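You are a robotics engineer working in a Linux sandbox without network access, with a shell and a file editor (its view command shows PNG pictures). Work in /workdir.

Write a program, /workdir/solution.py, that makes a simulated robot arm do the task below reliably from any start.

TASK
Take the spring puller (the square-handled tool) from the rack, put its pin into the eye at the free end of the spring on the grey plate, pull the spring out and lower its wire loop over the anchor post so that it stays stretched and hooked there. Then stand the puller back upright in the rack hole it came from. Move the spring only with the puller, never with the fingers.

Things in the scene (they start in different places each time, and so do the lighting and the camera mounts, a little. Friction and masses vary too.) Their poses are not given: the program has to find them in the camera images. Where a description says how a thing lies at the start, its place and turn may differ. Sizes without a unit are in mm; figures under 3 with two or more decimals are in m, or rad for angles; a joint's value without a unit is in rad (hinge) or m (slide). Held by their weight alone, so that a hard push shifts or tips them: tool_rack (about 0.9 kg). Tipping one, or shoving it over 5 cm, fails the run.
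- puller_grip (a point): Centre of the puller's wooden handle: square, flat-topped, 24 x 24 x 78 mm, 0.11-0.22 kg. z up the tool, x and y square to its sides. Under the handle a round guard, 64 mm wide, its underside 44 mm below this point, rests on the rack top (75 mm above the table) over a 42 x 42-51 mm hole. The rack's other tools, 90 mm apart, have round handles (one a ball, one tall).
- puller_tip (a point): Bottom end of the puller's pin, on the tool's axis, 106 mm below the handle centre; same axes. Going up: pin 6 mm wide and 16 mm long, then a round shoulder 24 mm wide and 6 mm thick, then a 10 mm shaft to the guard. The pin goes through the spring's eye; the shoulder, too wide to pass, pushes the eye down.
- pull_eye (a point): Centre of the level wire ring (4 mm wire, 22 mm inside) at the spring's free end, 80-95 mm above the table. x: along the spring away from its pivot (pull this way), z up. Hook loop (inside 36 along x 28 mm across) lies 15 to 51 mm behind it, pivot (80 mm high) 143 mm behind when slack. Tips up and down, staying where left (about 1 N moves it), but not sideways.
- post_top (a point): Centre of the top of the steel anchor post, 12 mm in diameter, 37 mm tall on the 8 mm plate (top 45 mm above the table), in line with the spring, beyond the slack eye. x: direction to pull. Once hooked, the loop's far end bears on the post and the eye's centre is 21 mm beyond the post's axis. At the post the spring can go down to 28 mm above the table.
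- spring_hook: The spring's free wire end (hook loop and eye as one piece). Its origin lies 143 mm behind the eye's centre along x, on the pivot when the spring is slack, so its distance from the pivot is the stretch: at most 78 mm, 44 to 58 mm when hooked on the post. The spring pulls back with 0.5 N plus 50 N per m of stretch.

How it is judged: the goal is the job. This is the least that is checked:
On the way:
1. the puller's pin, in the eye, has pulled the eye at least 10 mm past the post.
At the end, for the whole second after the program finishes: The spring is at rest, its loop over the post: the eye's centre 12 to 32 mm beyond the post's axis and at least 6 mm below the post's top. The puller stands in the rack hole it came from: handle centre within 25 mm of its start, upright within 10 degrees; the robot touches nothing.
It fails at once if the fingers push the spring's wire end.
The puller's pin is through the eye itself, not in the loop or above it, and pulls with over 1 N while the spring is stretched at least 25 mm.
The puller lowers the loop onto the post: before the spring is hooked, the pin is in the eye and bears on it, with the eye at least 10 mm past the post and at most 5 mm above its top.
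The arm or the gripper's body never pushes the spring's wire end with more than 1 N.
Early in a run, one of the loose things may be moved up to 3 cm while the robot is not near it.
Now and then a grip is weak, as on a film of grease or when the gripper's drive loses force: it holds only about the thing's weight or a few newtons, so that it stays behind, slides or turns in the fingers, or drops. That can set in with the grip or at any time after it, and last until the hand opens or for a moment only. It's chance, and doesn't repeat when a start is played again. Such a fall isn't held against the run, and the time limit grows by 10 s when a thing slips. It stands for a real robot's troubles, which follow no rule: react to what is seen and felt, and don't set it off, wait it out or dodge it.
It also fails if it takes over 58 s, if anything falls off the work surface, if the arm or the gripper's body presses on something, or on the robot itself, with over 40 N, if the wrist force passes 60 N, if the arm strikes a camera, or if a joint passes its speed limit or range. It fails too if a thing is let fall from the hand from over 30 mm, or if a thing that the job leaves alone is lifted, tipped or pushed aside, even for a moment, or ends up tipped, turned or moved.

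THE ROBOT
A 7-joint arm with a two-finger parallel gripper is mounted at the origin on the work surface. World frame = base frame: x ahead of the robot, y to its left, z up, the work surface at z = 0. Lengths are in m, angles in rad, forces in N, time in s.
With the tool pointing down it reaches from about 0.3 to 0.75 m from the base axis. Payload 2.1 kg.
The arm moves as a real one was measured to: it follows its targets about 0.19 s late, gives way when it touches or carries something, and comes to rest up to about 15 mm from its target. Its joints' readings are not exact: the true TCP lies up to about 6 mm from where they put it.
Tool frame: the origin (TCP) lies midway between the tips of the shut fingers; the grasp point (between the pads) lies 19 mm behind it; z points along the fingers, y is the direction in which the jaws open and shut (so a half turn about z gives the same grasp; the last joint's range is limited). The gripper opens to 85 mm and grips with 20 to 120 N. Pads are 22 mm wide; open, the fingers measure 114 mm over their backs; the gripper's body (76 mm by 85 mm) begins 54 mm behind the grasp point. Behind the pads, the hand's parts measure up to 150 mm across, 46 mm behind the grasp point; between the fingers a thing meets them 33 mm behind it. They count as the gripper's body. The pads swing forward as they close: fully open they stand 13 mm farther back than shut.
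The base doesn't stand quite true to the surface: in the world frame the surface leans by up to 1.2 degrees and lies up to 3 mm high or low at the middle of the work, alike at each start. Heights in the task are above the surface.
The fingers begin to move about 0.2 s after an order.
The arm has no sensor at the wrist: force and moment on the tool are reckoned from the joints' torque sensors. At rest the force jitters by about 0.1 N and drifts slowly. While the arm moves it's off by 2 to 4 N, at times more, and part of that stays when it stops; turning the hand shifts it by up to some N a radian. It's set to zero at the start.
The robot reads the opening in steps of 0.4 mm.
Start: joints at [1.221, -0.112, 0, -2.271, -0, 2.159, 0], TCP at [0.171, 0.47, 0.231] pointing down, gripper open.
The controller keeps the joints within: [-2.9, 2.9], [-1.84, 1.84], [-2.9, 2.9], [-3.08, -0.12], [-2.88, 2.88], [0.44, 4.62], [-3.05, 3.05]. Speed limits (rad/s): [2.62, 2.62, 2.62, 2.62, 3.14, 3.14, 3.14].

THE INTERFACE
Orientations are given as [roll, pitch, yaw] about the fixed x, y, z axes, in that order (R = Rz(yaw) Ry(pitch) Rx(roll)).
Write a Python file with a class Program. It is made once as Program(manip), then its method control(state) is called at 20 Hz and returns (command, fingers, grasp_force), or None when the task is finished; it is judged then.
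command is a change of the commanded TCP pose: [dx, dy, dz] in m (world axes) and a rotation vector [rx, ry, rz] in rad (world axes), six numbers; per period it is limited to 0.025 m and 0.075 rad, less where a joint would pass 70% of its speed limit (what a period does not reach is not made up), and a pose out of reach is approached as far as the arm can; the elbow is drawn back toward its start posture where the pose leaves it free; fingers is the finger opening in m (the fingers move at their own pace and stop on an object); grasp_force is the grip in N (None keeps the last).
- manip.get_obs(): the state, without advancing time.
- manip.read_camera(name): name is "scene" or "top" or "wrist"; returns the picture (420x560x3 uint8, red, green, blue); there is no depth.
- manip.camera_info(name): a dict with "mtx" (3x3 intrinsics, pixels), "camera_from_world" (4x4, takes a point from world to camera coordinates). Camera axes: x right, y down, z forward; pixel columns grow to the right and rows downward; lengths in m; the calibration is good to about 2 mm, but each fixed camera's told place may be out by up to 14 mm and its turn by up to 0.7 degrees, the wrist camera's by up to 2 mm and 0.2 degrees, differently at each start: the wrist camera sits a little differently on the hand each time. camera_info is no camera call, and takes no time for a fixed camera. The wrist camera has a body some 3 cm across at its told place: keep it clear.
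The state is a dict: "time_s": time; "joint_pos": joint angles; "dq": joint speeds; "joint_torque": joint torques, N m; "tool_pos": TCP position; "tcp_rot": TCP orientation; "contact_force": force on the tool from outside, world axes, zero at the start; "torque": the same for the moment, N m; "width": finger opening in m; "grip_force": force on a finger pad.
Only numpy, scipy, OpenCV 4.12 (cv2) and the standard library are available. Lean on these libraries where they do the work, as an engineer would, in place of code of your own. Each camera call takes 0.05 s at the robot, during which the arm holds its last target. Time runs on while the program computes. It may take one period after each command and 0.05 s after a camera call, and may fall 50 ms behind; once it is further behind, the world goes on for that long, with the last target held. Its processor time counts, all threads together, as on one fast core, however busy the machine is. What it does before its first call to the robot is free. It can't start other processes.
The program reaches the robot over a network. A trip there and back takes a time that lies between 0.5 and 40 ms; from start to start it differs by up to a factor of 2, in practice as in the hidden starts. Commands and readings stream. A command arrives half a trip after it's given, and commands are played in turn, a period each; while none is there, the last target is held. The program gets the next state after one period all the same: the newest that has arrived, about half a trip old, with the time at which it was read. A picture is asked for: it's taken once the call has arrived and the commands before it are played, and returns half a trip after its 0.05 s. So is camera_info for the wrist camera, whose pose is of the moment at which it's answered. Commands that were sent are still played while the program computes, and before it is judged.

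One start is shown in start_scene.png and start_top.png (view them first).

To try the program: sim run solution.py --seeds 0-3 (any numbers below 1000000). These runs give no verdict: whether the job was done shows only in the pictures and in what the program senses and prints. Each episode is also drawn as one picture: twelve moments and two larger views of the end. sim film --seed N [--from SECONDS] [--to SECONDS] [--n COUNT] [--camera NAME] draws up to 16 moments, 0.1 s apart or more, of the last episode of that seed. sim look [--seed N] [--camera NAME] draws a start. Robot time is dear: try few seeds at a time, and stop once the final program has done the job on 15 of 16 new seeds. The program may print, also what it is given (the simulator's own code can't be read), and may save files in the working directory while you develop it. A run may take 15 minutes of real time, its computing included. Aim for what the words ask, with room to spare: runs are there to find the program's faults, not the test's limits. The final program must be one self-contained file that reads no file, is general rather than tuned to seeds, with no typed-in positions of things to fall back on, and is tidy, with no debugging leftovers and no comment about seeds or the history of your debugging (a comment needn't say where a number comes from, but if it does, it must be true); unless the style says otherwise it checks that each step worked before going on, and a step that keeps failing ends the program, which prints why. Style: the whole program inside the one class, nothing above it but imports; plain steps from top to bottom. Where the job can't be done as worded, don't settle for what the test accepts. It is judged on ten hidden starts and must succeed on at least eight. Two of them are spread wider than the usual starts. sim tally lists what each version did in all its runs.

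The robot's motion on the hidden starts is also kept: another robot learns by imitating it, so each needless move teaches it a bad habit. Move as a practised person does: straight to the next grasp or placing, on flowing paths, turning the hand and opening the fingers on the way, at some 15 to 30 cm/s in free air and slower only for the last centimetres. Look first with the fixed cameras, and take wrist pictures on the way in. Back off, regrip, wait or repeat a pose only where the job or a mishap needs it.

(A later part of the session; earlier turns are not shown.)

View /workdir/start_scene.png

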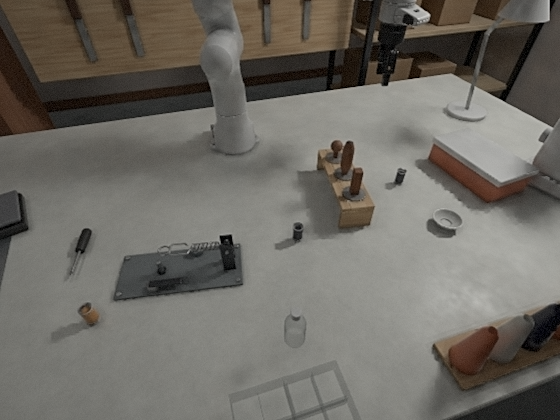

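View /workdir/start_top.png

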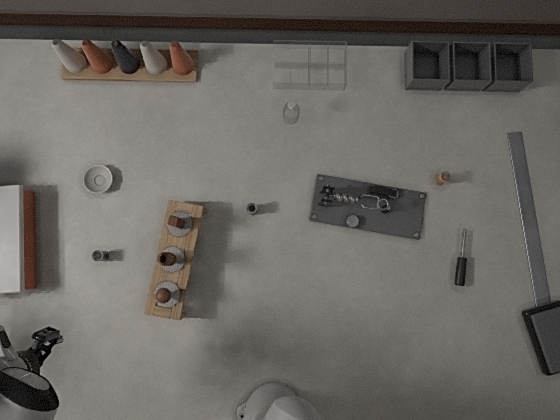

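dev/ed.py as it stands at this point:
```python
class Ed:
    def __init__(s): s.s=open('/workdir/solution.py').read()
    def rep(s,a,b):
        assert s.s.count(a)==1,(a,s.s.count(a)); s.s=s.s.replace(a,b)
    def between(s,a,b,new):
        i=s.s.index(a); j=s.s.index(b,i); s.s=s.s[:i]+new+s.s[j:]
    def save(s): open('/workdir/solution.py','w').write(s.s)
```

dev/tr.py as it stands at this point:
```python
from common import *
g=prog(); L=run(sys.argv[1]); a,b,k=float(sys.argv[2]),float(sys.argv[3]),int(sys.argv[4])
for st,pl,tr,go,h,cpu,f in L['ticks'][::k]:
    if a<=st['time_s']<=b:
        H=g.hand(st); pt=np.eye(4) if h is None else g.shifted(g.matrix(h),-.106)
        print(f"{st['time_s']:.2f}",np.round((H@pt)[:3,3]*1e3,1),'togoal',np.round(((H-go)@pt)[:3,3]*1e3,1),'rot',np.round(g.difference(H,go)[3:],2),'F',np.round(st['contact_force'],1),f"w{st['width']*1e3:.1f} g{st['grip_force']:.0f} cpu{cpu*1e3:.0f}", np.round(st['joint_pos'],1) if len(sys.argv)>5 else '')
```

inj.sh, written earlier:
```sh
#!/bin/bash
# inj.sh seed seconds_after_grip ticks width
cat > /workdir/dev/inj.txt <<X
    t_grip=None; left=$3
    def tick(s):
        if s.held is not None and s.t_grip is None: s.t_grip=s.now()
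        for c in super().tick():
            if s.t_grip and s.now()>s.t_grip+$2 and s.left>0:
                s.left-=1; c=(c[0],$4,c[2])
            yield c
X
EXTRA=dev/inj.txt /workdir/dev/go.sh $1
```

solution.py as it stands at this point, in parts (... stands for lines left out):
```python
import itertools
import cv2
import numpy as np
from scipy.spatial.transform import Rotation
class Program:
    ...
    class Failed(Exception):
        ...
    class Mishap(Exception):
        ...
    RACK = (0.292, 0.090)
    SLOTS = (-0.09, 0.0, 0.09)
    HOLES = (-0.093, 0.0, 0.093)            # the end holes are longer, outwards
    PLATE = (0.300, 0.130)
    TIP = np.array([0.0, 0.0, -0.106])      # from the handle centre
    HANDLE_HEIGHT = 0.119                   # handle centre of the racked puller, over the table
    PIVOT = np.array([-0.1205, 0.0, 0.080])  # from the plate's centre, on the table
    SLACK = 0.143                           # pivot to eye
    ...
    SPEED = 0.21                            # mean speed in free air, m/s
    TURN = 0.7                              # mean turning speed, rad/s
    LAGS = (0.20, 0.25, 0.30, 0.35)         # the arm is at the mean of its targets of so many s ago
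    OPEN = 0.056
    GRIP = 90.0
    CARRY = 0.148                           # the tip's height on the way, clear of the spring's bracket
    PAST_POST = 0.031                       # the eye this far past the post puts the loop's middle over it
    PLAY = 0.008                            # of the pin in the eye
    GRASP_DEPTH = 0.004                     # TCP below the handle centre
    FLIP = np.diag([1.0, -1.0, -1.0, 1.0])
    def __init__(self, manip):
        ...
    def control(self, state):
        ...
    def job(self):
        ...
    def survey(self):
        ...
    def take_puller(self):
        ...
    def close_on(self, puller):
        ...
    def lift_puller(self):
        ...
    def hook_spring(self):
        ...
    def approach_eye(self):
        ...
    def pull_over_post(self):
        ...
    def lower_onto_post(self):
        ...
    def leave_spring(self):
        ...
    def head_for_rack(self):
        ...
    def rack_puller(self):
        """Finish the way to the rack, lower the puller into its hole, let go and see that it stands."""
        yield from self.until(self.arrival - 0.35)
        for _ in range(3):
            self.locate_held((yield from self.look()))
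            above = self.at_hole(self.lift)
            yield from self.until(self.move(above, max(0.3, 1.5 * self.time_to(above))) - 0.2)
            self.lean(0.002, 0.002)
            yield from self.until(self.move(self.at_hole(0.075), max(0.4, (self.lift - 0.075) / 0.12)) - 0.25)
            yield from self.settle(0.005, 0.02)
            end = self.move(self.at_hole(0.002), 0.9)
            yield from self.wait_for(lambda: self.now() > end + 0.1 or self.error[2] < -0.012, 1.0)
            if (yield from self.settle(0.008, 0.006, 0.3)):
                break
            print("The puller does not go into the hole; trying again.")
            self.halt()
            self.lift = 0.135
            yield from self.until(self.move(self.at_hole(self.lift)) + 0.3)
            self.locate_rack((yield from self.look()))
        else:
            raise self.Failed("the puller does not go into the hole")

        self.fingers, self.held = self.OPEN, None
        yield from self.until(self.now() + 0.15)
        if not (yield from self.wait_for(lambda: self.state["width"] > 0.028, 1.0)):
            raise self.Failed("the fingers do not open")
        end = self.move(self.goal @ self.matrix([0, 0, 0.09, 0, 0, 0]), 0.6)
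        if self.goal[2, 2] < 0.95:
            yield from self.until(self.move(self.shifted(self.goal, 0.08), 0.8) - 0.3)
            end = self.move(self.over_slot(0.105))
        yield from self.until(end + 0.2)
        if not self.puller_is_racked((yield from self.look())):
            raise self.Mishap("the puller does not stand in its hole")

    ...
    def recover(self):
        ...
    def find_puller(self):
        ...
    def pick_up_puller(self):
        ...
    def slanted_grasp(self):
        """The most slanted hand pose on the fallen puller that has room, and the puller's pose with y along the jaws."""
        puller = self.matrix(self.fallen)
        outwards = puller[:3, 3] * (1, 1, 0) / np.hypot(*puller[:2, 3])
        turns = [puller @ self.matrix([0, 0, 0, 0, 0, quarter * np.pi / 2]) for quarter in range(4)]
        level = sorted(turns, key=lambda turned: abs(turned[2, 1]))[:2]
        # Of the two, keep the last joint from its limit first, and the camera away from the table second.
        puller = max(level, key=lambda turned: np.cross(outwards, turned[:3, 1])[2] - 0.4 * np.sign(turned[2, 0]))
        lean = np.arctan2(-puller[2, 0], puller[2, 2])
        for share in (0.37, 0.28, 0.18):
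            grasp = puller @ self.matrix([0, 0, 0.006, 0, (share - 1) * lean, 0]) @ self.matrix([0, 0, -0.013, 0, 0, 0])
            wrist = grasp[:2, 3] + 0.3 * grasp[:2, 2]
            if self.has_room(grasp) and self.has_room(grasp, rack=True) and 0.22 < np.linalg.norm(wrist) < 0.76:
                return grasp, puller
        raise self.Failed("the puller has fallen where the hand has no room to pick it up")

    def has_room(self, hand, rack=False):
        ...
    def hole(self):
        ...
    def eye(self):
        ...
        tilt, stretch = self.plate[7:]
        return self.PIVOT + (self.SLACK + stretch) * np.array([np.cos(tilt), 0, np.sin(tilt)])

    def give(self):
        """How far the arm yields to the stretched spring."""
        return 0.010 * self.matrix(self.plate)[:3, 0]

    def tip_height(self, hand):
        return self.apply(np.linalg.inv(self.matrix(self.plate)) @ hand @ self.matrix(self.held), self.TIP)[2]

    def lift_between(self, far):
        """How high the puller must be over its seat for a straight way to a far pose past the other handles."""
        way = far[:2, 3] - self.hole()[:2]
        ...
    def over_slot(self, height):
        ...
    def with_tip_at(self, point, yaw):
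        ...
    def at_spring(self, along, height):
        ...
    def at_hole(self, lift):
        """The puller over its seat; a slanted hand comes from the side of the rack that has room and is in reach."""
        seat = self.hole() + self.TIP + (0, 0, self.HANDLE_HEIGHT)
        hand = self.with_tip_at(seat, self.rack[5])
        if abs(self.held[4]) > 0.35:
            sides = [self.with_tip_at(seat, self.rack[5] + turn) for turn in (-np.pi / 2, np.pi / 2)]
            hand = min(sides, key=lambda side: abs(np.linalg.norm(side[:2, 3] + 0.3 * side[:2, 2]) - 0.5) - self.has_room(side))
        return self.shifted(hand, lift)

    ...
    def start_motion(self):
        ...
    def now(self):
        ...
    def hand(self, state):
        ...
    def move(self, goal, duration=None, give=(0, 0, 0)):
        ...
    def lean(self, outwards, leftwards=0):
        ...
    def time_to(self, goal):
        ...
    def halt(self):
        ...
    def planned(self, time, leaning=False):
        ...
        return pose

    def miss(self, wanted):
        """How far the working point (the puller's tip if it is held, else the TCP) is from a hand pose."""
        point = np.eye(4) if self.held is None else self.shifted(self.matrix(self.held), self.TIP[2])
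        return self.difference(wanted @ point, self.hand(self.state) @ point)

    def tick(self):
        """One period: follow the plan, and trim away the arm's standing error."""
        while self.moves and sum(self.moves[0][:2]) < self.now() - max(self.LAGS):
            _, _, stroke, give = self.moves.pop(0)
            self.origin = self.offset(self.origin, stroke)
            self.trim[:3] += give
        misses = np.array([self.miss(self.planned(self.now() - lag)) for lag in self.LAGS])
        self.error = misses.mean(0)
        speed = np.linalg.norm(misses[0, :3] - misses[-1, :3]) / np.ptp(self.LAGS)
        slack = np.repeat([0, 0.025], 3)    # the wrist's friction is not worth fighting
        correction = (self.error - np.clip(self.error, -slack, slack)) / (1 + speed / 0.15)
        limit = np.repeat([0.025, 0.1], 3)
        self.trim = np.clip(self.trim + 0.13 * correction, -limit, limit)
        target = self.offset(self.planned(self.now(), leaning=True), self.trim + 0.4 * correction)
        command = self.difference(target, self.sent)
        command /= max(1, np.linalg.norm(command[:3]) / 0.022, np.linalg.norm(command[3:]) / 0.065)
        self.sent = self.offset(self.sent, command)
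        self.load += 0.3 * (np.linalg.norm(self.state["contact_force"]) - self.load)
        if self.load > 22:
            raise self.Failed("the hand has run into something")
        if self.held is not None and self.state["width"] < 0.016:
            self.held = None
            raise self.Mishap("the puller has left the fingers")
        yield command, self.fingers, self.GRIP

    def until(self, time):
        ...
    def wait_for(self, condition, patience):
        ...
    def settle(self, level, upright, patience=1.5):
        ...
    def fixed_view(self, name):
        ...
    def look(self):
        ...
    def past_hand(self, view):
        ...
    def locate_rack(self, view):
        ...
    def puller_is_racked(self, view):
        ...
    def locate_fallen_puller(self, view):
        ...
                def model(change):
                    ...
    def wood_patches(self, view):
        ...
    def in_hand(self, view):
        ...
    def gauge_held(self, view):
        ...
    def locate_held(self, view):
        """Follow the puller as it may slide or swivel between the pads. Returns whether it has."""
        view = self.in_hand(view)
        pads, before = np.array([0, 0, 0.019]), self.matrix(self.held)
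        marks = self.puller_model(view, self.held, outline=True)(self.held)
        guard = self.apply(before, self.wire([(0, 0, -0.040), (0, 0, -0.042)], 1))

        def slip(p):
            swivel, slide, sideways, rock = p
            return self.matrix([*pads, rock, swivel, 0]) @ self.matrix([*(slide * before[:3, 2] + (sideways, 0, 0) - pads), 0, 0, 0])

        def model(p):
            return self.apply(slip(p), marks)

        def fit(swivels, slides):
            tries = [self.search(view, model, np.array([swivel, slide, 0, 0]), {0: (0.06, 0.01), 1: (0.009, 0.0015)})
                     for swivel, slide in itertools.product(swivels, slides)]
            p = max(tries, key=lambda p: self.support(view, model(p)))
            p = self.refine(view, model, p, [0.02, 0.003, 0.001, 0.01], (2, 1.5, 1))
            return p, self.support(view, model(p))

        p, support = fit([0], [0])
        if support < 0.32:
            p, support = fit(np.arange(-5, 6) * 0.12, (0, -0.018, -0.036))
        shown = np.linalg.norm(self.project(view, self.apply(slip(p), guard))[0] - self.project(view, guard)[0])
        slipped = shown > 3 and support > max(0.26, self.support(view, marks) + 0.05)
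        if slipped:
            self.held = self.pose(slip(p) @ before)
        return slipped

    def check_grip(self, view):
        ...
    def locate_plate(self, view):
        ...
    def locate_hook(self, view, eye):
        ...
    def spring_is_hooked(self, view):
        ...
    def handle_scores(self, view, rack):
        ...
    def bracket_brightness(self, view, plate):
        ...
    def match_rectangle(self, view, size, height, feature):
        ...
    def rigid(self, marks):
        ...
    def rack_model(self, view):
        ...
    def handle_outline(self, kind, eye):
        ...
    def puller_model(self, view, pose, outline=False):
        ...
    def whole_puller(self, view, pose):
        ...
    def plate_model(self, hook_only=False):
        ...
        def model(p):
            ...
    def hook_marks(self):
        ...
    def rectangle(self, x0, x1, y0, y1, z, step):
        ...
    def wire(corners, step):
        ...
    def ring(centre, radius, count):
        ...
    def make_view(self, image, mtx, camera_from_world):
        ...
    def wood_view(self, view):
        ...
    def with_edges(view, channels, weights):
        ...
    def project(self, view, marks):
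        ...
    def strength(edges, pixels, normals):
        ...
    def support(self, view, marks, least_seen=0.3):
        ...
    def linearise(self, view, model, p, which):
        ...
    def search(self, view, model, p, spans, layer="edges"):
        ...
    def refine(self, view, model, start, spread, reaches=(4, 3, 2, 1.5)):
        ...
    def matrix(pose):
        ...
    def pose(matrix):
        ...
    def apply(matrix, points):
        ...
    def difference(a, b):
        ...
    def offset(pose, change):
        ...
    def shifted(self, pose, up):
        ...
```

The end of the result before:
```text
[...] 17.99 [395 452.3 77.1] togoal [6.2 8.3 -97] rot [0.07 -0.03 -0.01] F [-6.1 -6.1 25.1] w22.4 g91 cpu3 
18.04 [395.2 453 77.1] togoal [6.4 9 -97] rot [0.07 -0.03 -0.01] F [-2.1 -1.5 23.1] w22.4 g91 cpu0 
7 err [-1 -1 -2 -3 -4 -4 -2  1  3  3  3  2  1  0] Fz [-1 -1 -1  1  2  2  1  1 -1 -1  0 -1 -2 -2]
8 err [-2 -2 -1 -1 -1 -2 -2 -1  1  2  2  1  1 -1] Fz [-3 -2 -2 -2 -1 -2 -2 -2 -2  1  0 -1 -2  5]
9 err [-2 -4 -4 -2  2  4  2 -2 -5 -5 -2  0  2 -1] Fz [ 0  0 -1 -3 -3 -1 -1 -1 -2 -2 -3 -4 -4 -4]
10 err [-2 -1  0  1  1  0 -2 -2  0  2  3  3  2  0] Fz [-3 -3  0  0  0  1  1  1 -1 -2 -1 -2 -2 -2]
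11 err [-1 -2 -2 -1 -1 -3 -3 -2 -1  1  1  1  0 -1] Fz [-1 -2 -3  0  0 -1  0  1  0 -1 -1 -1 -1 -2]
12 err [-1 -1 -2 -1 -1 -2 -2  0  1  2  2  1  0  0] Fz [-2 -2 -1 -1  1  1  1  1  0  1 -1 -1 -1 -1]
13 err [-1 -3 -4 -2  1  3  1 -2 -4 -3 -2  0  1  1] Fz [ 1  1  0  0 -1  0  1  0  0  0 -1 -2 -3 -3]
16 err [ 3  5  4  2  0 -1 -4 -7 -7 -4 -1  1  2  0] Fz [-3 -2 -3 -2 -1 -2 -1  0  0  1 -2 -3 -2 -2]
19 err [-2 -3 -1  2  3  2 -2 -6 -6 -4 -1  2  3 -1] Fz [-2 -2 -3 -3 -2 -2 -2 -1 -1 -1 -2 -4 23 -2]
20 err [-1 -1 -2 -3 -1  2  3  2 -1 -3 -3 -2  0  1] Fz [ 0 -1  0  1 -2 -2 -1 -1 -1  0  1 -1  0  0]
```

```bash
cd /workdir/dev && python3 - <<'X'
from ed import Ed
e=Ed()
e.rep('''            yield from self.wait_for(lambda: self.now() > end + 0.1 or self.error[2] < -0.012, 1.0)
            if (yield from self.settle(0.008, 0.006, 0.3)):
                break
            print("The puller does not go into the hole; trying again.")
            self.halt()
''','''            if (yield from self.wait_for(self.touches_down, end + 0.08 - self.now())):
                self.halt()
                self.move(self.shifted(self.goal, -self.miss(self.goal)[2]), 0.1)
            if self.miss(self.at_hole(0))[2] > -0.03:    # the shoulder is in the hole
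                break
            print("The puller does not go into the hole; trying again.")
''')
e.rep('''    def tick(self):''','''    def touches_down(self):
        return self.state["contact_force"][2] > 9 or self.error[2] < -0.014

    def tick(self):''')
e.rep("self.load > 22","self.load > 30")
e.rep('''Returns whether it has."""
        view = self.in_hand(view)
''','''Returns whether it has."""
        if self.slanted():    # the guard is out of sight
            return False
        view = self.in_hand(view)
''')
e.rep("        if abs(self.held[4]) > 0.35:\n","        if self.slanted():\n")
e.rep('''    def tip_height(self''','''    def slanted(self):
        """Whether the puller is held at a slant to the fingers, as after picking it up from the table."""
        return abs(self.held[4]) > 0.35

    def tip_height(self''')
e.save()
X
./inj.sh 21 2.2 6 0.034; python3 tr.py 21 11 30 4 q
```

```text
seed 21: ran (34.66 s, 1.02 s of it while the program computed)
  peaks (forces smoothed over 0.04 s; joint_speed as a share of its limit): {'wrist_N': 5.14, 'joint_speed': 0.71}
  printed:
    Mishap at 6.7 s: the puller has left the fingers
    Mishap at 12.9 s: the hand does not get to the handle
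    Mishap at 19.7 s: the hand does not get to the handle
    Mishap at 26.4 s: the hand does not get to the handle
    Mishap at 33.2 s: the hand does not get to the handle
    Stopped: too many mishaps
seed 21 drawn, picture: /workdir/pics/film_59_21.png
11.16 [425.2 -12.3 80.6] togoal [-18.1 -12.2 65.6] rot [-0.05 0.09 -0.02] F [1 -0.4 2.5] w46.2 g0 cpu0 [1.4 -0.4 -1.5 -3 0.4 3.5 -0.9]
11.36 [430.3 -2.7 56.6] togoal [-13 -2.6 41.6] rot [-0.04 0.08 -0.02] F [2.4 0.9 1.3] w46.2 g0 cpu2 [1.7 -0.5 -1.8 -3 0.4 3.6 -0.9]
11.56 [437.7 6.3 42.1] togoal [-5.5 6.4 27.2] rot [-0.02 0.08 -0.01] F [2.9 0.7 1.2] w46.2 g0 cpu0 [1.8 -0.6 -1.9 -2.9 0.4 3.7 -0.9]
11.76 [440.9 2.4 38] togoal [-2.4 2.5 23] rot [-0.02 0.07 -0.01] F [2.2 1 1.2] w46.2 g0 cpu0 [1.8 -0.6 -2 -2.9 0.4 3.7 -1]
11.96 [443 -0.1 36.4] togoal [-0.3 0 21.4] rot [-0.02 0.07 -0.01] F [1.5 0.5 2] w46.2 g0 cpu3 [1.8 -0.6 -2 -2.9 0.4 3.7 -1]
12.16 [443.3 0.2 36.4] togoal [0 0.3 21.4] rot [-0.02 0.07 -0.01] F [1.5 0.3 1.9] w46.2 g0 cpu0 [1.8 -0.6 -2 -2.9 0.4 3.7 -1]
12.36 [443.3 0.3 36.3] togoal [0 0.4 21.3] rot [-0.02 0.07 -0] F [1.5 0.1 1.8] w46.2 g0 cpu0 [1.8 -0.6 -2 -2.9 0.4 3.7 -1]
12.56 [443.2 0.5 36.2] togoal [-0 0.7 21.2] rot [-0.02 0.07 -0] F [2 0.3 1.9] w46.2 g0 cpu0 [1.8 -0.6 -2 -2.9 0.4 3.7 -1]
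12.76 [443.4 0.8 36.2] togoal [0.1 0.9 21.2] rot [-0.02 0.07 -0] F [1.7 0.2 1.9] w46.2 g0 cpu2 [1.8 -0.6 -2 -2.9 0.4 3.7 -1]
12.96 [443.6 0.9 36.2] togoal [0.4 1 -183.8] rot [-0.02 0.07 0] F [1.2 0.4 2.1] w46.2 g0 cpu2 [1.8 -0.6 -2 -2.9 0.4 3.7 -1]
13.16 [444.1 0.8 36.9] togoal [0.9 0.9 -183.1] rot [-0.02 0.06 0] F [1 -0.1 0.8] w49.7 g0 cpu0 [1.8 -0.6 -2 -2.9 0.4 3.7 -1]
13.36 [453.9 6.6 61.6] togoal [10.7 6.7 -158.4] rot [0.01 0.04 0] F [2 0.6 -1.2] w56.1 g0 cpu0 [1.7 -0.6 -1.8 -2.9 0.4 3.7 -1]
13.56 [463.2 4.8 110.4] togoal [19.9 4.9 -109.6] rot [0.02 0.01 0.01] F [3.9 -1 2] w56.1 g0 cpu2 [1.4 -0.5 -1.5 -2.9 0.4 3.5 -1]
13.76 [457.7 -0.4 140.9] togoal [14.4 -0.2 -209.1] rot [0.15 -0.63 0.27] F [3.5 -0.2 -1.1] w56.1 g0 cpu0 [1.1 -0.5 -1.1 -3 0.5 3.4 -0.9]
13.96 [451.7 1.1 164.4] togoal [8.5 1.2 -185.6] rot [0.15 -0.61 0.27] F [2.4 -0.8 -0.2] w56.1 g0 cpu2 [0.7 -0.4 -0.7 -3 0.5 3.2 -0.9]
14.16 [447.8 3.7 184.5] togoal [4.6 3.8 -165.5] rot [0.15 -0.54 0.24] F [3.1 -0.7 -0.2] w56.1 g0 cpu3 [0.4 -0.4 -0.4 -2.9 0.5 3 -0.7]
14.36 [446.4 5.6 222] togoal [3.1 5.7 -128] rot [0.13 -0.38 0.19] F [1.6 0.2 -1.4] w56.1 g0 cpu2 [0.1 -0.5 -0.1 -2.8 0.3 2.7 -0.5]
14.56 [443.7 1.9 280.1] togoal [0.4 2.1 -69.9] rot [0.09 -0.22 0.1] F [1.7 -0.5 1.5] w56.1 g0 cpu2 [-0.1 -0.5 0 -2.6 0.2 2.3 -0.2]
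14.76 [441.8 1.8 319.5] togoal [-1.4 1.9 -30.5] rot [0.07 -0.11 0.05] F [1.5 -1 -0.2] w56.1 g0 cpu1 [-0.1 -0.4 0 -2.4 0.1 2 -0.1]
14.96 [446.6 0.7 327.4] togoal [3.3 0.8 -22.6] rot [0.05 -0.06 0.03] F [-0.1 0.2 0] w56.1 g0 cpu2 [-0.1 -0.4 0 -2.3 0.1 2 -0.1]
15.33 [447.9 -1.3 329.6] togoal [6.2 1.7 159.6] rot [0.04 -0.02 -0.24] F [0.6 0.1 -0.9] w56.1 g0 cpu0 [-0.1 -0.4 0.1 -2.3 0.1 1.9 -0.1]
15.53 [444.8 -2 320.5] togoal [3.1 1.1 150.5] rot [0.03 -0.01 -0.23] F [1.5 0.7 3.3] w56.1 g0 cpu2 [-0.1 -0.4 0.1 -2.3 0.1 1.9 -0.1]
15.73 [443.9 -2.9 269.6] togoal [2.1 0.2 99.6] rot [0.02 -0.01 -0.17] F [1.6 -0.3 3.4] w56.1 g0 cpu1 [-0.1 -0.3 0.1 -2.4 0 2.1 -0.1]
15.93 [441.2 -2.7 201.2] togoal [-0.5 0.4 31.2] rot [0.02 -0 -0.09] F [1.8 1.1 -0.8] w56.1 g0 cpu0 [-0.1 -0.2 0.1 -2.5 0 2.3 -0.2]
16.13 [438.1 -2.5 154.6] togoal [-3.6 0.6 -15.4] rot [0.01 0.01 -0.03] F [3.8 -1.2 0.8] w56.1 g0 cpu0 [-0.1 -0.2 0.1 -2.6 0 2.4 -0.3]
16.33 [438.5 -2.8 144.9] togoal [-3.2 0.3 -25.1] rot [0.01 0.01 -0.01] F [1.9 0.1 0.8] w56.1 g0 cpu0 [-0.1 -0.1 0 -2.6 0 2.4 -0.3]
16.73 [444 -2.9 149.7] togoal [35 11.4 87.1] rot [-0.26 0.6 -0.01] F [0.5 -0.2 0.1] w56.1 g0 cpu1 [-0.1 -0.1 0 -2.5 0 2.4 -0.3]
16.93 [449.7 -5 143.3] togoal [40.7 9.3 80.6] rot [-0.25 0.54 -0] F [1.8 1.3 1.9] w46.5 g0 cpu0 [-0 -0.2 0 -2.6 0 2.5 -0.3]
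17.12 [441 -5.8 112.6] togoal [31.9 8.5 50] rot [-0.17 0.4 0.01] F [1.3 -0.8 1.5] w46.2 g0 cpu0 [0 -0.2 -0.1 -2.8 0.3 2.8 -0.6]
17.32 [423.3 -6.5 93.7] togoal [14.3 7.8 31] rot [-0.12 0.3 0.02] F [2.3 -0.4 0.6] w46.2 g0 cpu3 [0.3 -0.2 -0.2 -2.9 0.7 3 -0.9]
17.52 [418.7 -4 88.9] togoal [-24 -4.9 73.6] rot [-0.08 0.23 0.02] F [2.5 0.7 0.6] w46.2 g0 cpu0 [0.5 -0.1 -0.4 -2.8 1.2 3 -1.4]
17.73 [415.6 -7.2 80.1] togoal [-27 -8.1 64.8] rot [-0.07 0.17 0.02] F [2.3 1.8 1.8] w46.2 g0 cpu0 [0.5 -0.1 -0.5 -2.8 1.6 3 -1.8]
17.93 [424 -2.4 62.7] togoal [-18.6 -3.3 47.4] rot [-0.05 0.14 0.03] F [-0.1 -0.1 0.3] w46.2 g0 cpu0 [0.5 -0 -0.5 -2.7 1.9 2.9 -2]
18.12 [441.2 0.9 40.5] togoal [-1.5 0.1 25.2] rot [-0.05 0.15 0.03] F [2 -1 2] w46.2 g0 cpu0 [0.5 0.1 -0.5 -2.7 1.9 2.9 -2.1]
18.32 [449.1 4.7 20.4] togoal [6.4 3.9 5] rot [-0.06 0.16 0.03] F [1.6 -0.9 1.3] w46.2 g0 cpu0 [0.5 0.2 -0.5 -2.6 2 2.8 -2.1]
18.52 [449.4 4.2 12.5] togoal [6.7 3.3 -2.9] rot [-0.05 0.16 0.03] F [1.8 -1.5 1.1] w46.2 g0 cpu0 [0.5 0.2 -0.4 -2.6 2 2.8 -2.2]
18.73 [450.8 -0.6 12.4] togoal [8.1 -1.4 -2.9] rot [-0.04 0.15 0.02] F [2.2 0.2 1.5] w46.2 g0 cpu0 [0.5 0.2 -0.4 -2.6 2 2.8 -2.2]
18.93 [450.6 0.7 12.1] togoal [7.9 -0.2 -3.3] rot [-0.03 0.15 0.02] F [2.2 -0.7 1.7] w46.2 g0 cpu0 [0.5 0.2 -0.4 -2.6 2 2.8 -2.2]
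19.12 [451.3 3.6 13.2] togoal [8.7 2.7 -2.2] rot [-0.03 0.14 0.03] F [2.1 -1 0.7] w46.2 g0 cpu0 [0.4 0.2 -0.4 -2.6 2 2.8 -2.2]
19.32 [452.5 2.2 14.8] togoal [9.8 1.3 -0.6] rot [-0.02 0.14 0.02] F [2.1 -0.8 0.7] w46.2 g0 cpu0 [0.4 0.2 -0.4 -2.6 2 2.8 -2.2]
19.52 [452.9 1.6 15.4] togoal [10.2 0.8 0] rot [-0.02 0.14 0.02] F [2.7 -0.3 1.3] w46.2 g0 cpu0 [0.4 0.2 -0.4 -2.6 2 2.8 -2.2]
19.73 [452.7 3.2 15.1] togoal [10 2.4 -204.9] rot [-0.02 0.14 0.02] F [2.9 -0.9 1.5] w46.2 g0 cpu1 [0.4 0.2 -0.4 -2.6 2 2.8 -2.2]
19.93 [452.8 3.5 15.3] togoal [10.1 2.6 -204.7] rot [-0.02 0.14 0.03] F [2.6 -0.9 0.5] w49.7 g0 cpu2 [0.4 0.2 -0.3 -2.6 2 2.8 -2.2]
20.12 [455.7 0.8 29.3] togoal [13 -0 -190.7] rot [-0.02 0.15 0.04] F [0.9 -0.1 -1.7] w56.1 g0 cpu2 [0.4 0.2 -0.3 -2.6 1.9 2.8 -2.1]
20.32 [464.1 0.3 73.5] togoal [21.4 -0.6 -146.5] rot [-0.03 0.18 0.04] F [1.7 -2.1 -1.8] w56.1 g0 cpu2 [0.4 0 -0.3 -2.7 1.5 2.9 -1.7]
20.52 [469.9 3.5 127.8] togoal [27.2 2.6 -222.2] rot [0.2 -0.46 0.28] F [1.8 0.2 -0.9] w56.1 g0 cpu0 [0.3 -0.1 -0.3 -2.7 1.1 2.9 -1.3]
20.73 [466.8 7 184] togoal [24.2 6.2 -166] rot [0.21 -0.44 0.27] F [1.6 0.4 -0.4] w56.1 g0 cpu0 [0.1 -0.3 -0.1 -2.8 0.7 2.8 -0.9]
20.93 [455.1 7.1 234.2] togoal [12.4 6.2 -115.8] rot [0.2 -0.35 0.22] F [1.6 -0.3 0.4] w56.1 g0 cpu3 [-0.1 -0.4 -0 -2.7 0.4 2.5 -0.6]
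21.12 [446.9 7.9 275.9] togoal [4.2 7 -74.1] rot [0.17 -0.19 0.15] F [1.6 -0 -0.2] w56.1 g0 cpu0 [-0.1 -0.4 0.1 -2.5 0.3 2.2 -0.4]
21.32 [444.7 8.6 315.5] togoal [2.1 7.8 -34.5] rot [0.13 -0.02 0.07] F [1.1 0.6 0.1] w56.1 g0 cpu0 [-0.2 -0.4 0.1 -2.3 0.2 1.9 -0.2]
21.52 [451.3 7.3 338.2] togoal [8.6 6.4 -11.8] rot [0.1 0.1 0.02] F [-0.2 1 0.6] w56.1 g0 cpu2 [-0.2 -0.3 0.1 -2.1 0.1 1.8 -0.1]
21.73 [458.6 3.9 339.2] togoal [16 3 -10.8] rot [0.08 0.14 -0.01] F [0.3 0.4 1.2] w56.1 g0 cpu0 [-0.2 -0.2 0.1 -2.1 0.1 1.7 -0.1]
22.11 [457.6 4.8 344] togoal [18.2 11.5 174] rot [0.02 0.14 -0.36] F [1.5 -0.5 0.1] w56.1 g0 cpu0 [-0.1 -0.2 0.1 -2.1 0.1 1.7 -0]
22.31 [454.3 3.1 334.9] togoal [14.9 9.7 164.9] rot [0.01 0.15 -0.34] F [0.4 -1.1 1.4] w56.1 g0 cpu0 [-0.1 -0.2 0.1 -2.1 0.1 1.7 -0]
22.51 [454 1.5 284.1] togoal [14.6 8.1 114.1] rot [-0.02 0.16 -0.25] F [2.1 -0.5 1.3] w56.1 g0 cpu0 [-0.1 -0.2 0.1 -2.2 0 1.8 -0.1]
22.71 [454.4 -0.4 216.4] togoal [15 6.3 46.4] rot [-0.04 0.17 -0.15] F [1.5 0.2 0.7] w56.1 g0 cpu2 [-0.1 -0.1 0.1 -2.3 -0 2 -0.2]
22.91 [451.1 -1 170.2] togoal [11.7 5.6 0.2] rot [-0.06 0.18 -0.07] F [0.6 -0.6 -1.3] w56.1 g0 cpu1 [-0.1 -0 0.1 -2.3 -0.1 2.1 -0.2]
23.11 [451.8 -0.9 162.3] togoal [12.4 5.8 -7.7] rot [-0.06 0.18 -0.04] F [0.7 -0.2 -0.4] w56.1 g0 cpu0 [-0.1 -0 0.1 -2.3 -0.1 2.1 -0.3]
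23.47 [451.4 -7.3 166.1] togoal [41.8 8.3 104.6] rot [-0.35 0.74 0.07] F [1.6 0.2 -0.2] w56.1 g0 cpu0 [-0.1 -0.1 0.1 -2.4 -0.1 2.2 -0.3]
23.67 [455.6 -4.1 159.5] togoal [45.9 11.5 98] rot [-0.32 0.7 0.07] F [1.7 -0.2 1.4] w46.5 g0 cpu1 [-0.1 -0.1 0.1 -2.4 -0 2.2 -0.3]
23.87 [453.6 -4.5 131.6] togoal [44 11 70] rot [-0.24 0.58 0.07] F [1.5 1.5 1.9] w46.2 g0 cpu2 [-0.1 -0.1 0 -2.5 0.1 2.5 -0.4]
24.07 [441.3 -6.6 99.5] togoal [31.7 8.9 38] rot [-0.14 0.42 0.06] F [0.5 -0.6 -0] w46.2 g0 cpu0 [-0 -0.1 -0 -2.7 0.4 2.7 -0.7]
24.27 [428.3 -5.9 84.6] togoal [-14.8 -6.2 70.3] rot [-0.09 0.32 0.05] F [2.2 0.4 -0.7] w46.2 g0 cpu1 [0.1 -0.1 -0.1 -2.8 0.9 2.9 -1.1]
24.47 [424.5 -3.6 76.1] togoal [-18.5 -3.9 61.8] rot [-0.05 0.24 0.05] F [0.6 0.6 0.6] w46.2 g0 cpu1 [0.2 -0.1 -0.2 -2.8 1.3 2.9 -1.5]
24.67 [431.1 -2.1 59.5] togoal [-12 -2.4 45.2] rot [-0.04 0.21 0.04] F [0.7 0.2 1.2] w46.2 g0 cpu0 [0.2 0 -0.2 -2.7 1.5 2.9 -1.7]
24.87 [446.6 -1.2 36.6] togoal [3.5 -1.5 22.3] rot [-0.05 0.22 0.03] F [2.3 0.4 1] w46.2 g0 cpu0 [0.2 0.1 -0.1 -2.6 1.6 2.9 -1.8]
25.07 [455.6 3.7 17.3] togoal [12.5 3.4 3] rot [-0.05 0.24 0.03] F [2.1 0.4 1.3] w46.2 g0 cpu0 [0.2 0.2 -0.1 -2.6 1.7 2.9 -1.9]
25.27 [455.1 6.4 10.9] togoal [12.1 6.1 -3.4] rot [-0.05 0.22 0.03] F [1.3 -0.5 1.3] w46.2 g0 cpu0 [0.2 0.2 -0.1 -2.6 1.8 2.9 -1.9]
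25.47 [455.3 6.3 10.7] togoal [12.3 6 -3.5] rot [-0.04 0.21 0.03] F [1.1 -0.8 1] w46.2 g0 cpu0 [0.2 0.2 -0.1 -2.6 1.8 2.9 -2]
25.67 [455.9 4.8 11.1] togoal [12.9 4.5 -3.2] rot [-0.03 0.21 0.03] F [1.1 -0.1 0.9] w46.2 g0 cpu0 [0.2 0.2 -0.1 -2.6 1.8 2.9 -2]
25.87 [457.1 4.9 12.6] togoal [14 4.6 -1.7] rot [-0.03 0.21 0.03] F [0.3 0.2 0.1] w46.2 g0 cpu0 [0.2 0.2 -0.1 -2.6 1.8 2.9 -2]
26.07 [458.1 4.2 13.9] togoal [15.1 3.9 -0.4] rot [-0.03 0.21 0.03] F [0.4 0.1 -0] w46.2 g0 cpu2 [0.2 0.2 -0.1 -2.6 1.8 2.9 -2]
26.27 [458.3 3.7 14.1] togoal [15.2 3.4 -0.1] rot [-0.03 0.21 0.03] F [0.5 0.2 -0.1] w46.2 g0 cpu0 [0.2 0.2 -0.1 -2.6 1.8 2.9 -2]
26.47 [458.3 3.6 14.1] togoal [15.2 3.3 -205.9] rot [-0.03 0.21 0.03] F [0.3 0.1 -0.1] w46.2 g0 cpu3 [0.2 0.2 -0.1 -2.6 1.8 2.9 -2]
26.67 [458.6 3.2 14.6] togoal [15.6 2.9 -205.4] rot [-0.03 0.21 0.03] F [-0.2 0.5 -0.6] w49.7 g0 cpu0 [0.2 0.2 -0.1 -2.6 1.8 2.9 -2]
26.87 [462.8 2.9 28.9] togoal [19.8 2.6 -191.1] rot [-0.03 0.22 0.03] F [1.4 0.8 -2.2] w56.1 g0 cpu0 [0.2 0.2 -0.1 -2.6 1.6 2.9 -1.8]
27.07 [473.1 3.2 73.1] togoal [30.1 2.9 -146.9] rot [-0.03 0.25 0.04] F [0.9 0.7 0.1] w56.1 g0 cpu1 [0.2 0.1 -0.1 -2.6 1.2 2.9 -1.4]
27.27 [479.2 7.6 136.2] togoal [36.2 7.3 -213.8] rot [0.22 -0.39 0.26] F [3.5 -0.2 -1.7] w56.1 g0 cpu1 [0.1 -0.1 -0.1 -2.7 0.8 2.8 -1]
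27.47 [471.3 8.6 197.4] togoal [28.2 8.3 -152.6] rot [0.24 -0.37 0.25] F [1.1 -2.2 0.2] w56.1 g0 cpu2 [0 -0.3 -0.1 -2.7 0.6 2.6 -0.8]
27.67 [458.4 9.5 243.3] togoal [15.4 9.2 -106.7] rot [0.22 -0.27 0.2] F [-0.8 -1.6 -0.3] w56.1 g0 cpu4 [-0.1 -0.4 -0 -2.6 0.4 2.4 -0.6]
27.87 [451.6 11.5 282.4] togoal [8.5 11.2 -67.6] rot [0.2 -0.11 0.13] F [-0 -1.4 -0] w56.1 g0 cpu2 [-0.1 -0.4 0 -2.4 0.3 2.1 -0.4]
28.07 [450.7 11.4 319.6] togoal [7.7 11.1 -30.4] rot [0.16 0.06 0.06] F [0.3 -0.2 -0.4] w56.1 g0 cpu0 [-0.1 -0.3 0.1 -2.2 0.2 1.8 -0.2]
28.27 [457.7 9.4 340.5] togoal [14.7 9.1 -9.5] rot [0.13 0.18 0] F [3.6 -0.8 1.1] w56.1 g0 cpu3 [-0.1 -0.2 0.1 -2 0.1 1.7 -0.1]
28.47 [464.8 6 340.9] togoal [21.8 5.7 -9.1] rot [0.1 0.22 -0.02] F [1 -0.7 -0.5] w56.1 g0 cpu1 [-0.1 -0.1 0.1 -1.9 0.1 1.6 -0]
28.82 [464 7.7 348.3] togoal [25.6 13.1 178.3] rot [0.02 0.21 -0.31] F [1.2 -1.6 -1.3] w56.1 g0 cpu2 [-0.1 -0.1 0.1 -1.9 0.1 1.6 0]
29.02 [460.4 6 343] togoal [22 11.4 173] rot [0.01 0.22 -0.3] F [2 -2 1.8] w56.1 g0 cpu2 [-0.1 -0.1 0.1 -2 0 1.6 -0]
29.22 [458.2 4.7 299.2] togoal [19.8 10.1 129.2] rot [-0.02 0.24 -0.24] F [0.6 -1.1 2.6] w56.1 g0 cpu2 [-0.1 -0.1 0.1 -2 0 1.7 -0]
29.42 [460.4 3.9 231.7] togoal [22 9.3 61.7] rot [-0.05 0.26 -0.15] F [2.6 -0.8 -0.7] w56.1 g0 cpu1 [-0.1 -0 0.1 -2.1 -0 1.8 -0.1]
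29.62 [457.4 3 178.9] togoal [19.1 8.5 8.9] rot [-0.06 0.27 -0.08] F [1.6 0.8 -0.6] w56.1 g0 cpu0 [-0.1 0 0.1 -2.2 -0.1 2 -0.1]
29.82 [456.8 3.7 166.4] togoal [18.4 9.1 -3.6] rot [-0.06 0.26 -0.05] F [1.3 -0.3 -0.9] w56.1 g0 cpu0 [-0.1 0.1 0.1 -2.2 -0.1 2 -0.2]
```

```bash
cd /workdir/dev && python3 - <<'X'
from ed import Ed
e=Ed()
e.rep('''        limit = np.repeat([0.025, 0.1], 3)
        self.trim = np.clip(self.trim + 0.13 * correction, -limit, limit)
''','''        if self.load < 10:
            self.trim += 0.13 * correction
''')
e.rep("0.22 < np.linalg.norm(wrist) < 0.76","0.28 < np.linalg.norm(wrist) < 0.78")
e.save()
X
./inj.sh 21 2.2 6 0.034; python3 tr.py 21 10 30 6 q
```

```text
seed 21: ran (50.14 s, 0.71 s of it while the program computed)
  peaks (forces smoothed over 0.04 s; joint_speed as a share of its limit): {'wrist_N': 5.45, 'joint_speed': 0.71}
  printed:
    Mishap at 6.7 s: the puller has left the fingers
    Mishap at 13.1 s: the handle is not between the fingers
seed 21 drawn, picture: /workdir/pics/film_60_21.png
10.04 [511.1 -77.1 193.6] togoal [3.2 1 23.6] rot [0.01 0.02 0.2] F [1.4 0.7 1.5] w56.1 g0 cpu1 [0 -0 -0.2 -2.2 0 2.2 1.2]
10.34 [507.3 -78.3 174.8] togoal [-0.7 -0.2 4.8] rot [0 0.02 0.05] F [1.2 -0.3 -0.9] w56.1 g0 cpu1 [-0 0 -0.1 -2.3 0 2.3 1.4]
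10.64 [507.3 -78.3 171.7] togoal [-0.7 -0.3 1.7] rot [0 0.02 0.02] F [1.1 -1 0.1] w56.1 g0 cpu22 [-0 0 -0.1 -2.3 0 2.3 1.4]
11.09 [507.7 -76.7 168.6] togoal [-0.8 14.5 72.4] rot [-0.39 0.04 0.03] F [0.7 0.3 1.9] w52.5 g0 cpu0 [-0 0 -0.1 -2.3 0 2.3 1.4]
11.39 [502.4 -83.4 123.9] togoal [-7.8 -16.7 82.5] rot [-0.14 0.02 0.01] F [0.4 0.8 -0.5] w46.2 g0 cpu4 [-0.2 0.1 -0.1 -2.3 0.4 2.3 1]
11.69 [502.8 -99 78.3] togoal [-7.4 -32.3 36.9] rot [-0.02 0.02 -0.01] F [-0.6 -1.5 0.2] w46.2 g0 cpu2 [-0.2 0.3 -0.1 -2.2 0.6 2.3 0.9]
11.99 [512.2 -67.7 58.3] togoal [2 -1 16.9] rot [-0.01 0.01 0.01] F [-0.1 -1.2 1.3] w46.2 g0 cpu2 [-0.2 0.3 -0 -2.2 0.6 2.3 0.9]
12.29 [510.6 -65.7 41.4] togoal [0.4 1 0] rot [-0.01 0.02 0.01] F [0.6 0.9 0.6] w46.2 g0 cpu0 [-0.3 0.3 -0 -2.2 0.6 2.4 0.9]
12.59 [510.8 -67.8 41.2] togoal [0.6 -1 -0.1] rot [-0.01 0.02 0] F [1 1.1 0.3] w27.7 g0 cpu0 [-0.3 0.3 0 -2.2 0.6 2.4 0.9]
12.89 [512.2 -65.4 41.8] togoal [2 1.4 0.4] rot [-0 0.02 0] F [-1 0.6 0.5] w0.0 g0 cpu0 [-0.3 0.3 0 -2.2 0.6 2.4 0.9]
13.19 [512.4 -66.7 42.2] togoal [2.2 0 -177.8] rot [0 0.01 -0] F [-0.4 0.5 0.2] w0.0 g0 cpu0 [-0.3 0.3 0 -2.2 0.6 2.4 0.9]
13.49 [513.8 -67 44.7] togoal [3.6 -0.3 -175.3] rot [0 0.01 -0] F [-1.1 0.8 -2] w18.5 g0 cpu0 [-0.3 0.3 0 -2.2 0.6 2.4 0.9]
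13.79 [518.6 -67 107.2] togoal [8.4 -0.3 -242.8] rot [0.37 0.28 -1.44] F [0.2 -1.3 -1.2] w56.1 g0 cpu1 [-0.3 0.2 0 -2.2 0.5 2.3 0.9]
14.09 [516 -65.4 207.4] togoal [5.7 1.3 -142.6] rot [0.37 0.26 -1.41] F [1.3 -1.4 1] w56.1 g0 cpu0 [-0.4 0 0 -2.2 0.5 2.1 1]
14.39 [508.3 -68.7 234.4] togoal [-1.9 -2 -115.6] rot [0.33 0.24 -1.3] F [0.5 0.5 -0.4] w56.1 g0 cpu0 [-0.3 -0 0 -2.2 0.4 2 0.9]
14.69 [509.4 -67.5 249] togoal [-0.8 -0.8 -101] rot [0.27 0.2 -1.07] F [0.2 0.9 -1.3] w56.1 g0 cpu2 [-0.3 -0 0.1 -2.1 0.3 2 0.8]
14.99 [513.3 -66.4 277.8] togoal [3.1 0.4 -72.2] rot [0.2 0.14 -0.78] F [0.3 -0.8 -1.6] w56.1 g0 cpu3 [-0.3 -0 0.1 -2 0.2 1.9 0.6]
15.29 [512.4 -66.6 305.7] togoal [2.2 0.1 -44.3] rot [0.13 0.08 -0.49] F [3.6 0 -2.1] w56.1 g0 cpu0 [-0.3 -0.1 0.1 -2 0.1 1.9 0.4]
15.59 [511.8 -66.1 328.8] togoal [1.6 0.7 -21.2] rot [0.07 0.03 -0.24] F [1.9 -0.8 0.1] w56.1 g0 cpu0 [-0.2 -0.1 0.1 -2 0.1 1.9 0.2]
15.89 [511.2 -65.9 345.5] togoal [1 0.8 -4.5] rot [0.03 0 -0.07] F [1.9 -0.5 0.9] w56.1 g0 cpu0 [-0.2 -0.1 0.1 -2 0 1.9 0]
16.19 [511 -65.8 350.4] togoal [0.8 0.9 0.4] rot [0.01 -0.01 -0.02] F [3.2 0.3 -0.2] w56.1 g0 cpu0 [-0.2 -0.2 0.1 -2 0 1.9 -0]
16.82 [511 -66.2 350.4] togoal [3.3 11.4 180.4] rot [0 -0.02 1.43] F [3 0.5 0.3] w56.1 g0 cpu2 [-0.2 -0.2 0.1 -2 0 1.9 -0]
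17.12 [504.1 -67.1 330.8] togoal [-3.6 10.6 160.8] rot [0.02 -0 1.28] F [0.9 -0.2 2.3] w56.1 g0 cpu0 [-0.2 -0.2 0.1 -2.1 0 1.9 0.1]
17.42 [504.8 -68 297] togoal [-2.9 9.7 127] rot [0.02 0 1.02] F [1.1 0.1 -0.4] w56.1 g0 cpu2 [-0.2 -0.1 0.1 -2.1 0 2 0.4]
17.72 [506.3 -70.8 258.7] togoal [-1.4 6.9 88.7] rot [0.02 0.01 0.72] F [1.7 1 1.5] w56.1 g0 cpu2 [-0.2 -0.1 0.1 -2.2 0 2.1 0.7]
18.02 [505.9 -74 221] togoal [-1.7 3.6 51] rot [0.02 0.01 0.42] F [1.9 -0.7 1.8] w56.1 g0 cpu0 [-0.2 -0.1 0.1 -2.2 0 2.2 1]
18.32 [506 -75.2 190.6] togoal [-1.6 2.5 20.6] rot [0.01 0.02 0.17] F [-0.2 -1.6 0.5] w56.1 g0 cpu2 [-0.2 -0 0.1 -2.3 0 2.2 1.2]
18.62 [506.5 -76.9 173.4] togoal [-1.2 0.8 3.4] rot [0.01 0.02 0.04] F [0.5 -0.8 1] w56.1 g0 cpu0 [-0.2 0 0.1 -2.3 0 2.3 1.4]
18.98 [506.9 -78.6 171.3] togoal [-1.4 27.4 111.4] rot [-0.66 0.04 0.04] F [0.6 -0.3 1.7] w56.1 g0 cpu169 [-0.2 0 0.1 -2.3 0 2.3 1.4]
19.33 [506.9 -79.7 168.7] togoal [-1.3 26.3 108.7] rot [-0.65 0.04 0.03] F [0.9 0.1 2.7] w46.5 g0 cpu0 [-0.2 0 0.1 -2.3 0 2.3 1.4]
19.63 [502.6 -83.9 133.4] togoal [-5.6 22.2 73.5] rot [-0.43 0.03 0.02] F [-0.2 -0.4 1.7] w46.2 g0 cpu1 [-0.3 0.1 0 -2.3 0.3 2.3 1.1]
19.93 [500.3 -108.3 79.9] togoal [-9.8 -39.6 66.9] rot [-0.16 0.01 -0] F [0.3 -0.8 -0.9] w46.2 g0 cpu1 [-0.4 0.3 0 -2.2 0.6 2.2 0.8]
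20.23 [507.1 -110.9 47.3] togoal [-3 -42.2 34.3] rot [-0.04 0.01 -0.01] F [-0.9 -2 0.2] w46.2 g0 cpu0 [-0.5 0.4 0.1 -2.1 0.7 2.1 0.7]
20.53 [515 -78.2 34.3] togoal [4.9 -9.4 21.4] rot [-0.01 0.01 0.01] F [-0.1 -0.1 0.6] w46.2 g0 cpu0 [-0.5 0.5 0.1 -2.1 0.7 2.2 0.7]
20.83 [512.1 -68.7 14.5] togoal [2 0 1.5] rot [-0.01 0.02 0.01] F [0.5 0.2 0.6] w46.2 g0 cpu0 [-0.5 0.5 0.1 -2.1 0.7 2.2 0.7]
21.13 [512.4 -68.9 13.2] togoal [2.2 -0.2 0.2] rot [-0 0.02 0.01] F [0 0.4 1.5] w27.7 g0 cpu0 [-0.5 0.5 0.1 -2.1 0.7 2.2 0.7]
21.50 [513.8 -4.7 -55.5] togoal [1.6 -0.2 -199.5] rot [-0 0.01 0] F [-0.1 0.1 1] w22.4 g87 cpu0 [-0.5 0.5 0.1 -2.1 0.7 2.2 0.7]
21.80 [518.8 -5.7 -46.4] togoal [6.6 -1.3 -190.4] rot [-0 -0 0] F [-1 0.3 -3.1] w22.4 g87 cpu0 [-0.5 0.5 0.2 -2.1 0.7 2.2 0.7]
22.10 [525.3 -5.4 22.5] togoal [83.6 -165.9 -203.5] rot [0.57 0.5 -1.51] F [1.4 -0.3 -2.2] w22.4 g87 cpu3 [-0.6 0.4 0.2 -2.1 0.7 2.1 0.7]
22.40 [520.4 -4.3 103] togoal [78.7 -164.9 -123] rot [0.57 0.49 -1.51] F [-0 -1 -2.7] w22.4 g87 cpu0 [-0.6 0.2 0.2 -2.1 0.7 2 0.8]
22.70 [507.3 3.7 145] togoal [65.6 -156.8 -81.1] rot [0.53 0.46 -1.44] F [0.3 -0.2 -0.5] w22.4 g87 cpu3 [-0.6 0.1 0.2 -2.1 0.6 1.9 0.8]
23.00 [495 29.1 153.7] togoal [53.3 -131.4 -72.3] rot [0.46 0.41 -1.27] F [0.2 -1.4 -2.7] w22.4 g87 cpu0 [-0.5 0.1 0.2 -2.1 0.6 1.9 0.7]
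23.30 [478.8 58.7 166.3] togoal [37.1 -101.8 -59.7] rot [0.38 0.34 -1.02] F [1.7 -1.7 -1.7] w22.4 g87 cpu0 [-0.4 -0 0.2 -2.1 0.5 1.9 0.6]
23.60 [462 88.4 183.1] togoal [20.3 -72.2 -42.9] rot [0.28 0.25 -0.74] F [1.6 -0.7 -1.7] w22.4 g87 cpu4 [-0.3 -0.1 0.3 -2.2 0.4 1.9 0.5]
23.90 [446.1 116.1 198.5] togoal [4.4 -44.4 -27.5] rot [0.18 0.17 -0.47] F [0.3 0 -1.4] w22.4 g87 cpu2 [-0.2 -0.2 0.3 -2.2 0.3 1.9 0.4]
24.20 [436.8 137.5 212.5] togoal [49 -336.8 -61.2] rot [-0.82 1.15 -1.5] F [0.8 -0.6 -2.5] w22.4 g87 cpu0 [-0.1 -0.2 0.3 -2.2 0.2 1.9 0.3]
24.50 [439.1 159.7 221.1] togoal [51.3 -314.6 -52.6] rot [-0.87 0.97 -1.39] F [1.4 -0.4 -1.9] w22.4 g87 cpu1 [-0 -0.3 0.3 -2.2 0.2 1.9 0.3]
24.80 [444.5 182.8 223.1] togoal [56.7 -291.5 -50.7] rot [-0.84 0.82 -1.27] F [1.8 -1.3 -2.4] w22.4 g87 cpu2 [0 -0.3 0.3 -2.3 0.2 2 0.1]
25.10 [445.6 221.1 225.2] togoal [57.8 -253.2 -48.5] rot [-0.74 0.71 -1.1] F [3 -1.2 -0.8] w22.4 g87 cpu0 [0.1 -0.4 0.2 -2.4 0.3 2.2 -0.1]
25.40 [441.4 272.6 230] togoal [53.6 -201.7 -43.8] rot [-0.6 0.58 -0.89] F [1.2 -0.9 -1.4] w22.4 g87 cpu3 [0.3 -0.5 0.1 -2.5 0.4 2.3 -0.4]
25.70 [432.9 326.2 238] togoal [45.1 -148.1 -35.8] rot [-0.45 0.43 -0.66] F [1.6 -0.4 -1.1] w22.4 g87 cpu0 [0.5 -0.5 -0 -2.6 0.7 2.5 -0.8]
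26.00 [416.7 378 251.1] togoal [28.9 -96.3 -22.6] rot [-0.29 0.28 -0.43] F [0.7 0.1 0.2] w22.4 g87 cpu0 [0.7 -0.5 -0.2 -2.6 0.9 2.6 -1.2]
26.30 [402.8 416.7 256] togoal [15 -57.6 -17.8] rot [-0.17 0.15 -0.24] F [0.5 -0.3 -0.9] w22.4 g87 cpu0 [0.9 -0.4 -0.4 -2.6 1.2 2.5 -1.7]
26.67 [391.8 454.3 265.8] togoal [4 -20 112.1] rot [-0.07 0.04 -0.07] F [0.6 1.5 -0.5] w22.4 g87 cpu0 [1 -0.3 -0.5 -2.6 1.3 2.4 -2]
26.97 [389.7 470.9 267.4] togoal [1.9 -3.4 113.6] rot [-0.03 -0 -0.02] F [1.5 1.4 0.9] w22.4 g87 cpu0 [1 -0.3 -0.5 -2.5 1.4 2.3 -2.1]
27.27 [389.3 477.9 238] togoal [1.5 3.6 84.3] rot [-0.02 -0.01 -0.01] F [2.2 1 0.9] w22.4 g87 cpu0 [1 -0.2 -0.5 -2.5 1.5 2.3 -2.2]
27.57 [387 475.7 182.6] togoal [-0.8 1.4 101.9] rot [-0.02 -0 -0] F [-0.4 1.3 -0.7] w22.4 g87 cpu1 [1 -0.1 -0.5 -2.5 1.6 2.2 -2.4]
27.87 [385.6 471.9 141] togoal [-2.2 -2.3 60.3] rot [-0.03 -0 -0] F [-0.1 0.2 0.9] w22.4 g87 cpu1 [0.9 0 -0.4 -2.5 1.7 2.2 -2.5]
28.17 [385.2 473.1 110.7] togoal [-2.6 -1.2 29.9] rot [-0.03 -0 -0] F [2.1 1.4 0.4] w22.4 g87 cpu0 [0.8 0.1 -0.4 -2.5 1.7 2.1 -2.6]
28.47 [386.8 391.9 130.1] togoal [-1.3 0.2 3.9] rot [-0.03 -0 0] F [0.7 0.7 -0.1] w22.4 g88 cpu0 [0.8 0.2 -0.3 -2.5 1.8 2.1 -2.6]
28.77 [390.6 393.8 129.4] togoal [1.4 84.2 -113.9] rot [-0.02 -0 0] F [1 -0.2 1.2] w48.3 g0 cpu0 [0.7 0.2 -0.3 -2.5 1.8 2.1 -2.6]
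29.07 [396 384.8 133.3] togoal [6.7 75.1 -109.9] rot [-0.02 -0.01 -0] F [1.7 2.5 -1.3] w56.1 g0 cpu0 [0.7 0.2 -0.3 -2.5 1.8 2.1 -2.6]
29.37 [406.5 331.9 193.6] togoal [14.3 -45.8 -33.8] rot [0.88 -0.88 1.39] F [3.1 1.4 0.6] w56.1 g0 cpu0 [0.6 0 -0.3 -2.5 1.5 2.1 -2.5]
29.67 [397.1 313.8 251.2] togoal [4.9 -63.9 23.8] rot [0.88 -0.89 1.34] F [2.8 1.4 1.4] w56.1 g0 cpu1 [0.5 -0.2 -0.3 -2.6 1.5 2.1 -2.3]
29.97 [385.7 315.8 236.9] togoal [-6.5 -61.9 9.5] rot [0.8 -0.79 1.25] F [1.3 2.1 1.8] w56.1 g0 cpu2 [0.5 -0.2 -0.2 -2.7 1.5 2.3 -2.2]
```

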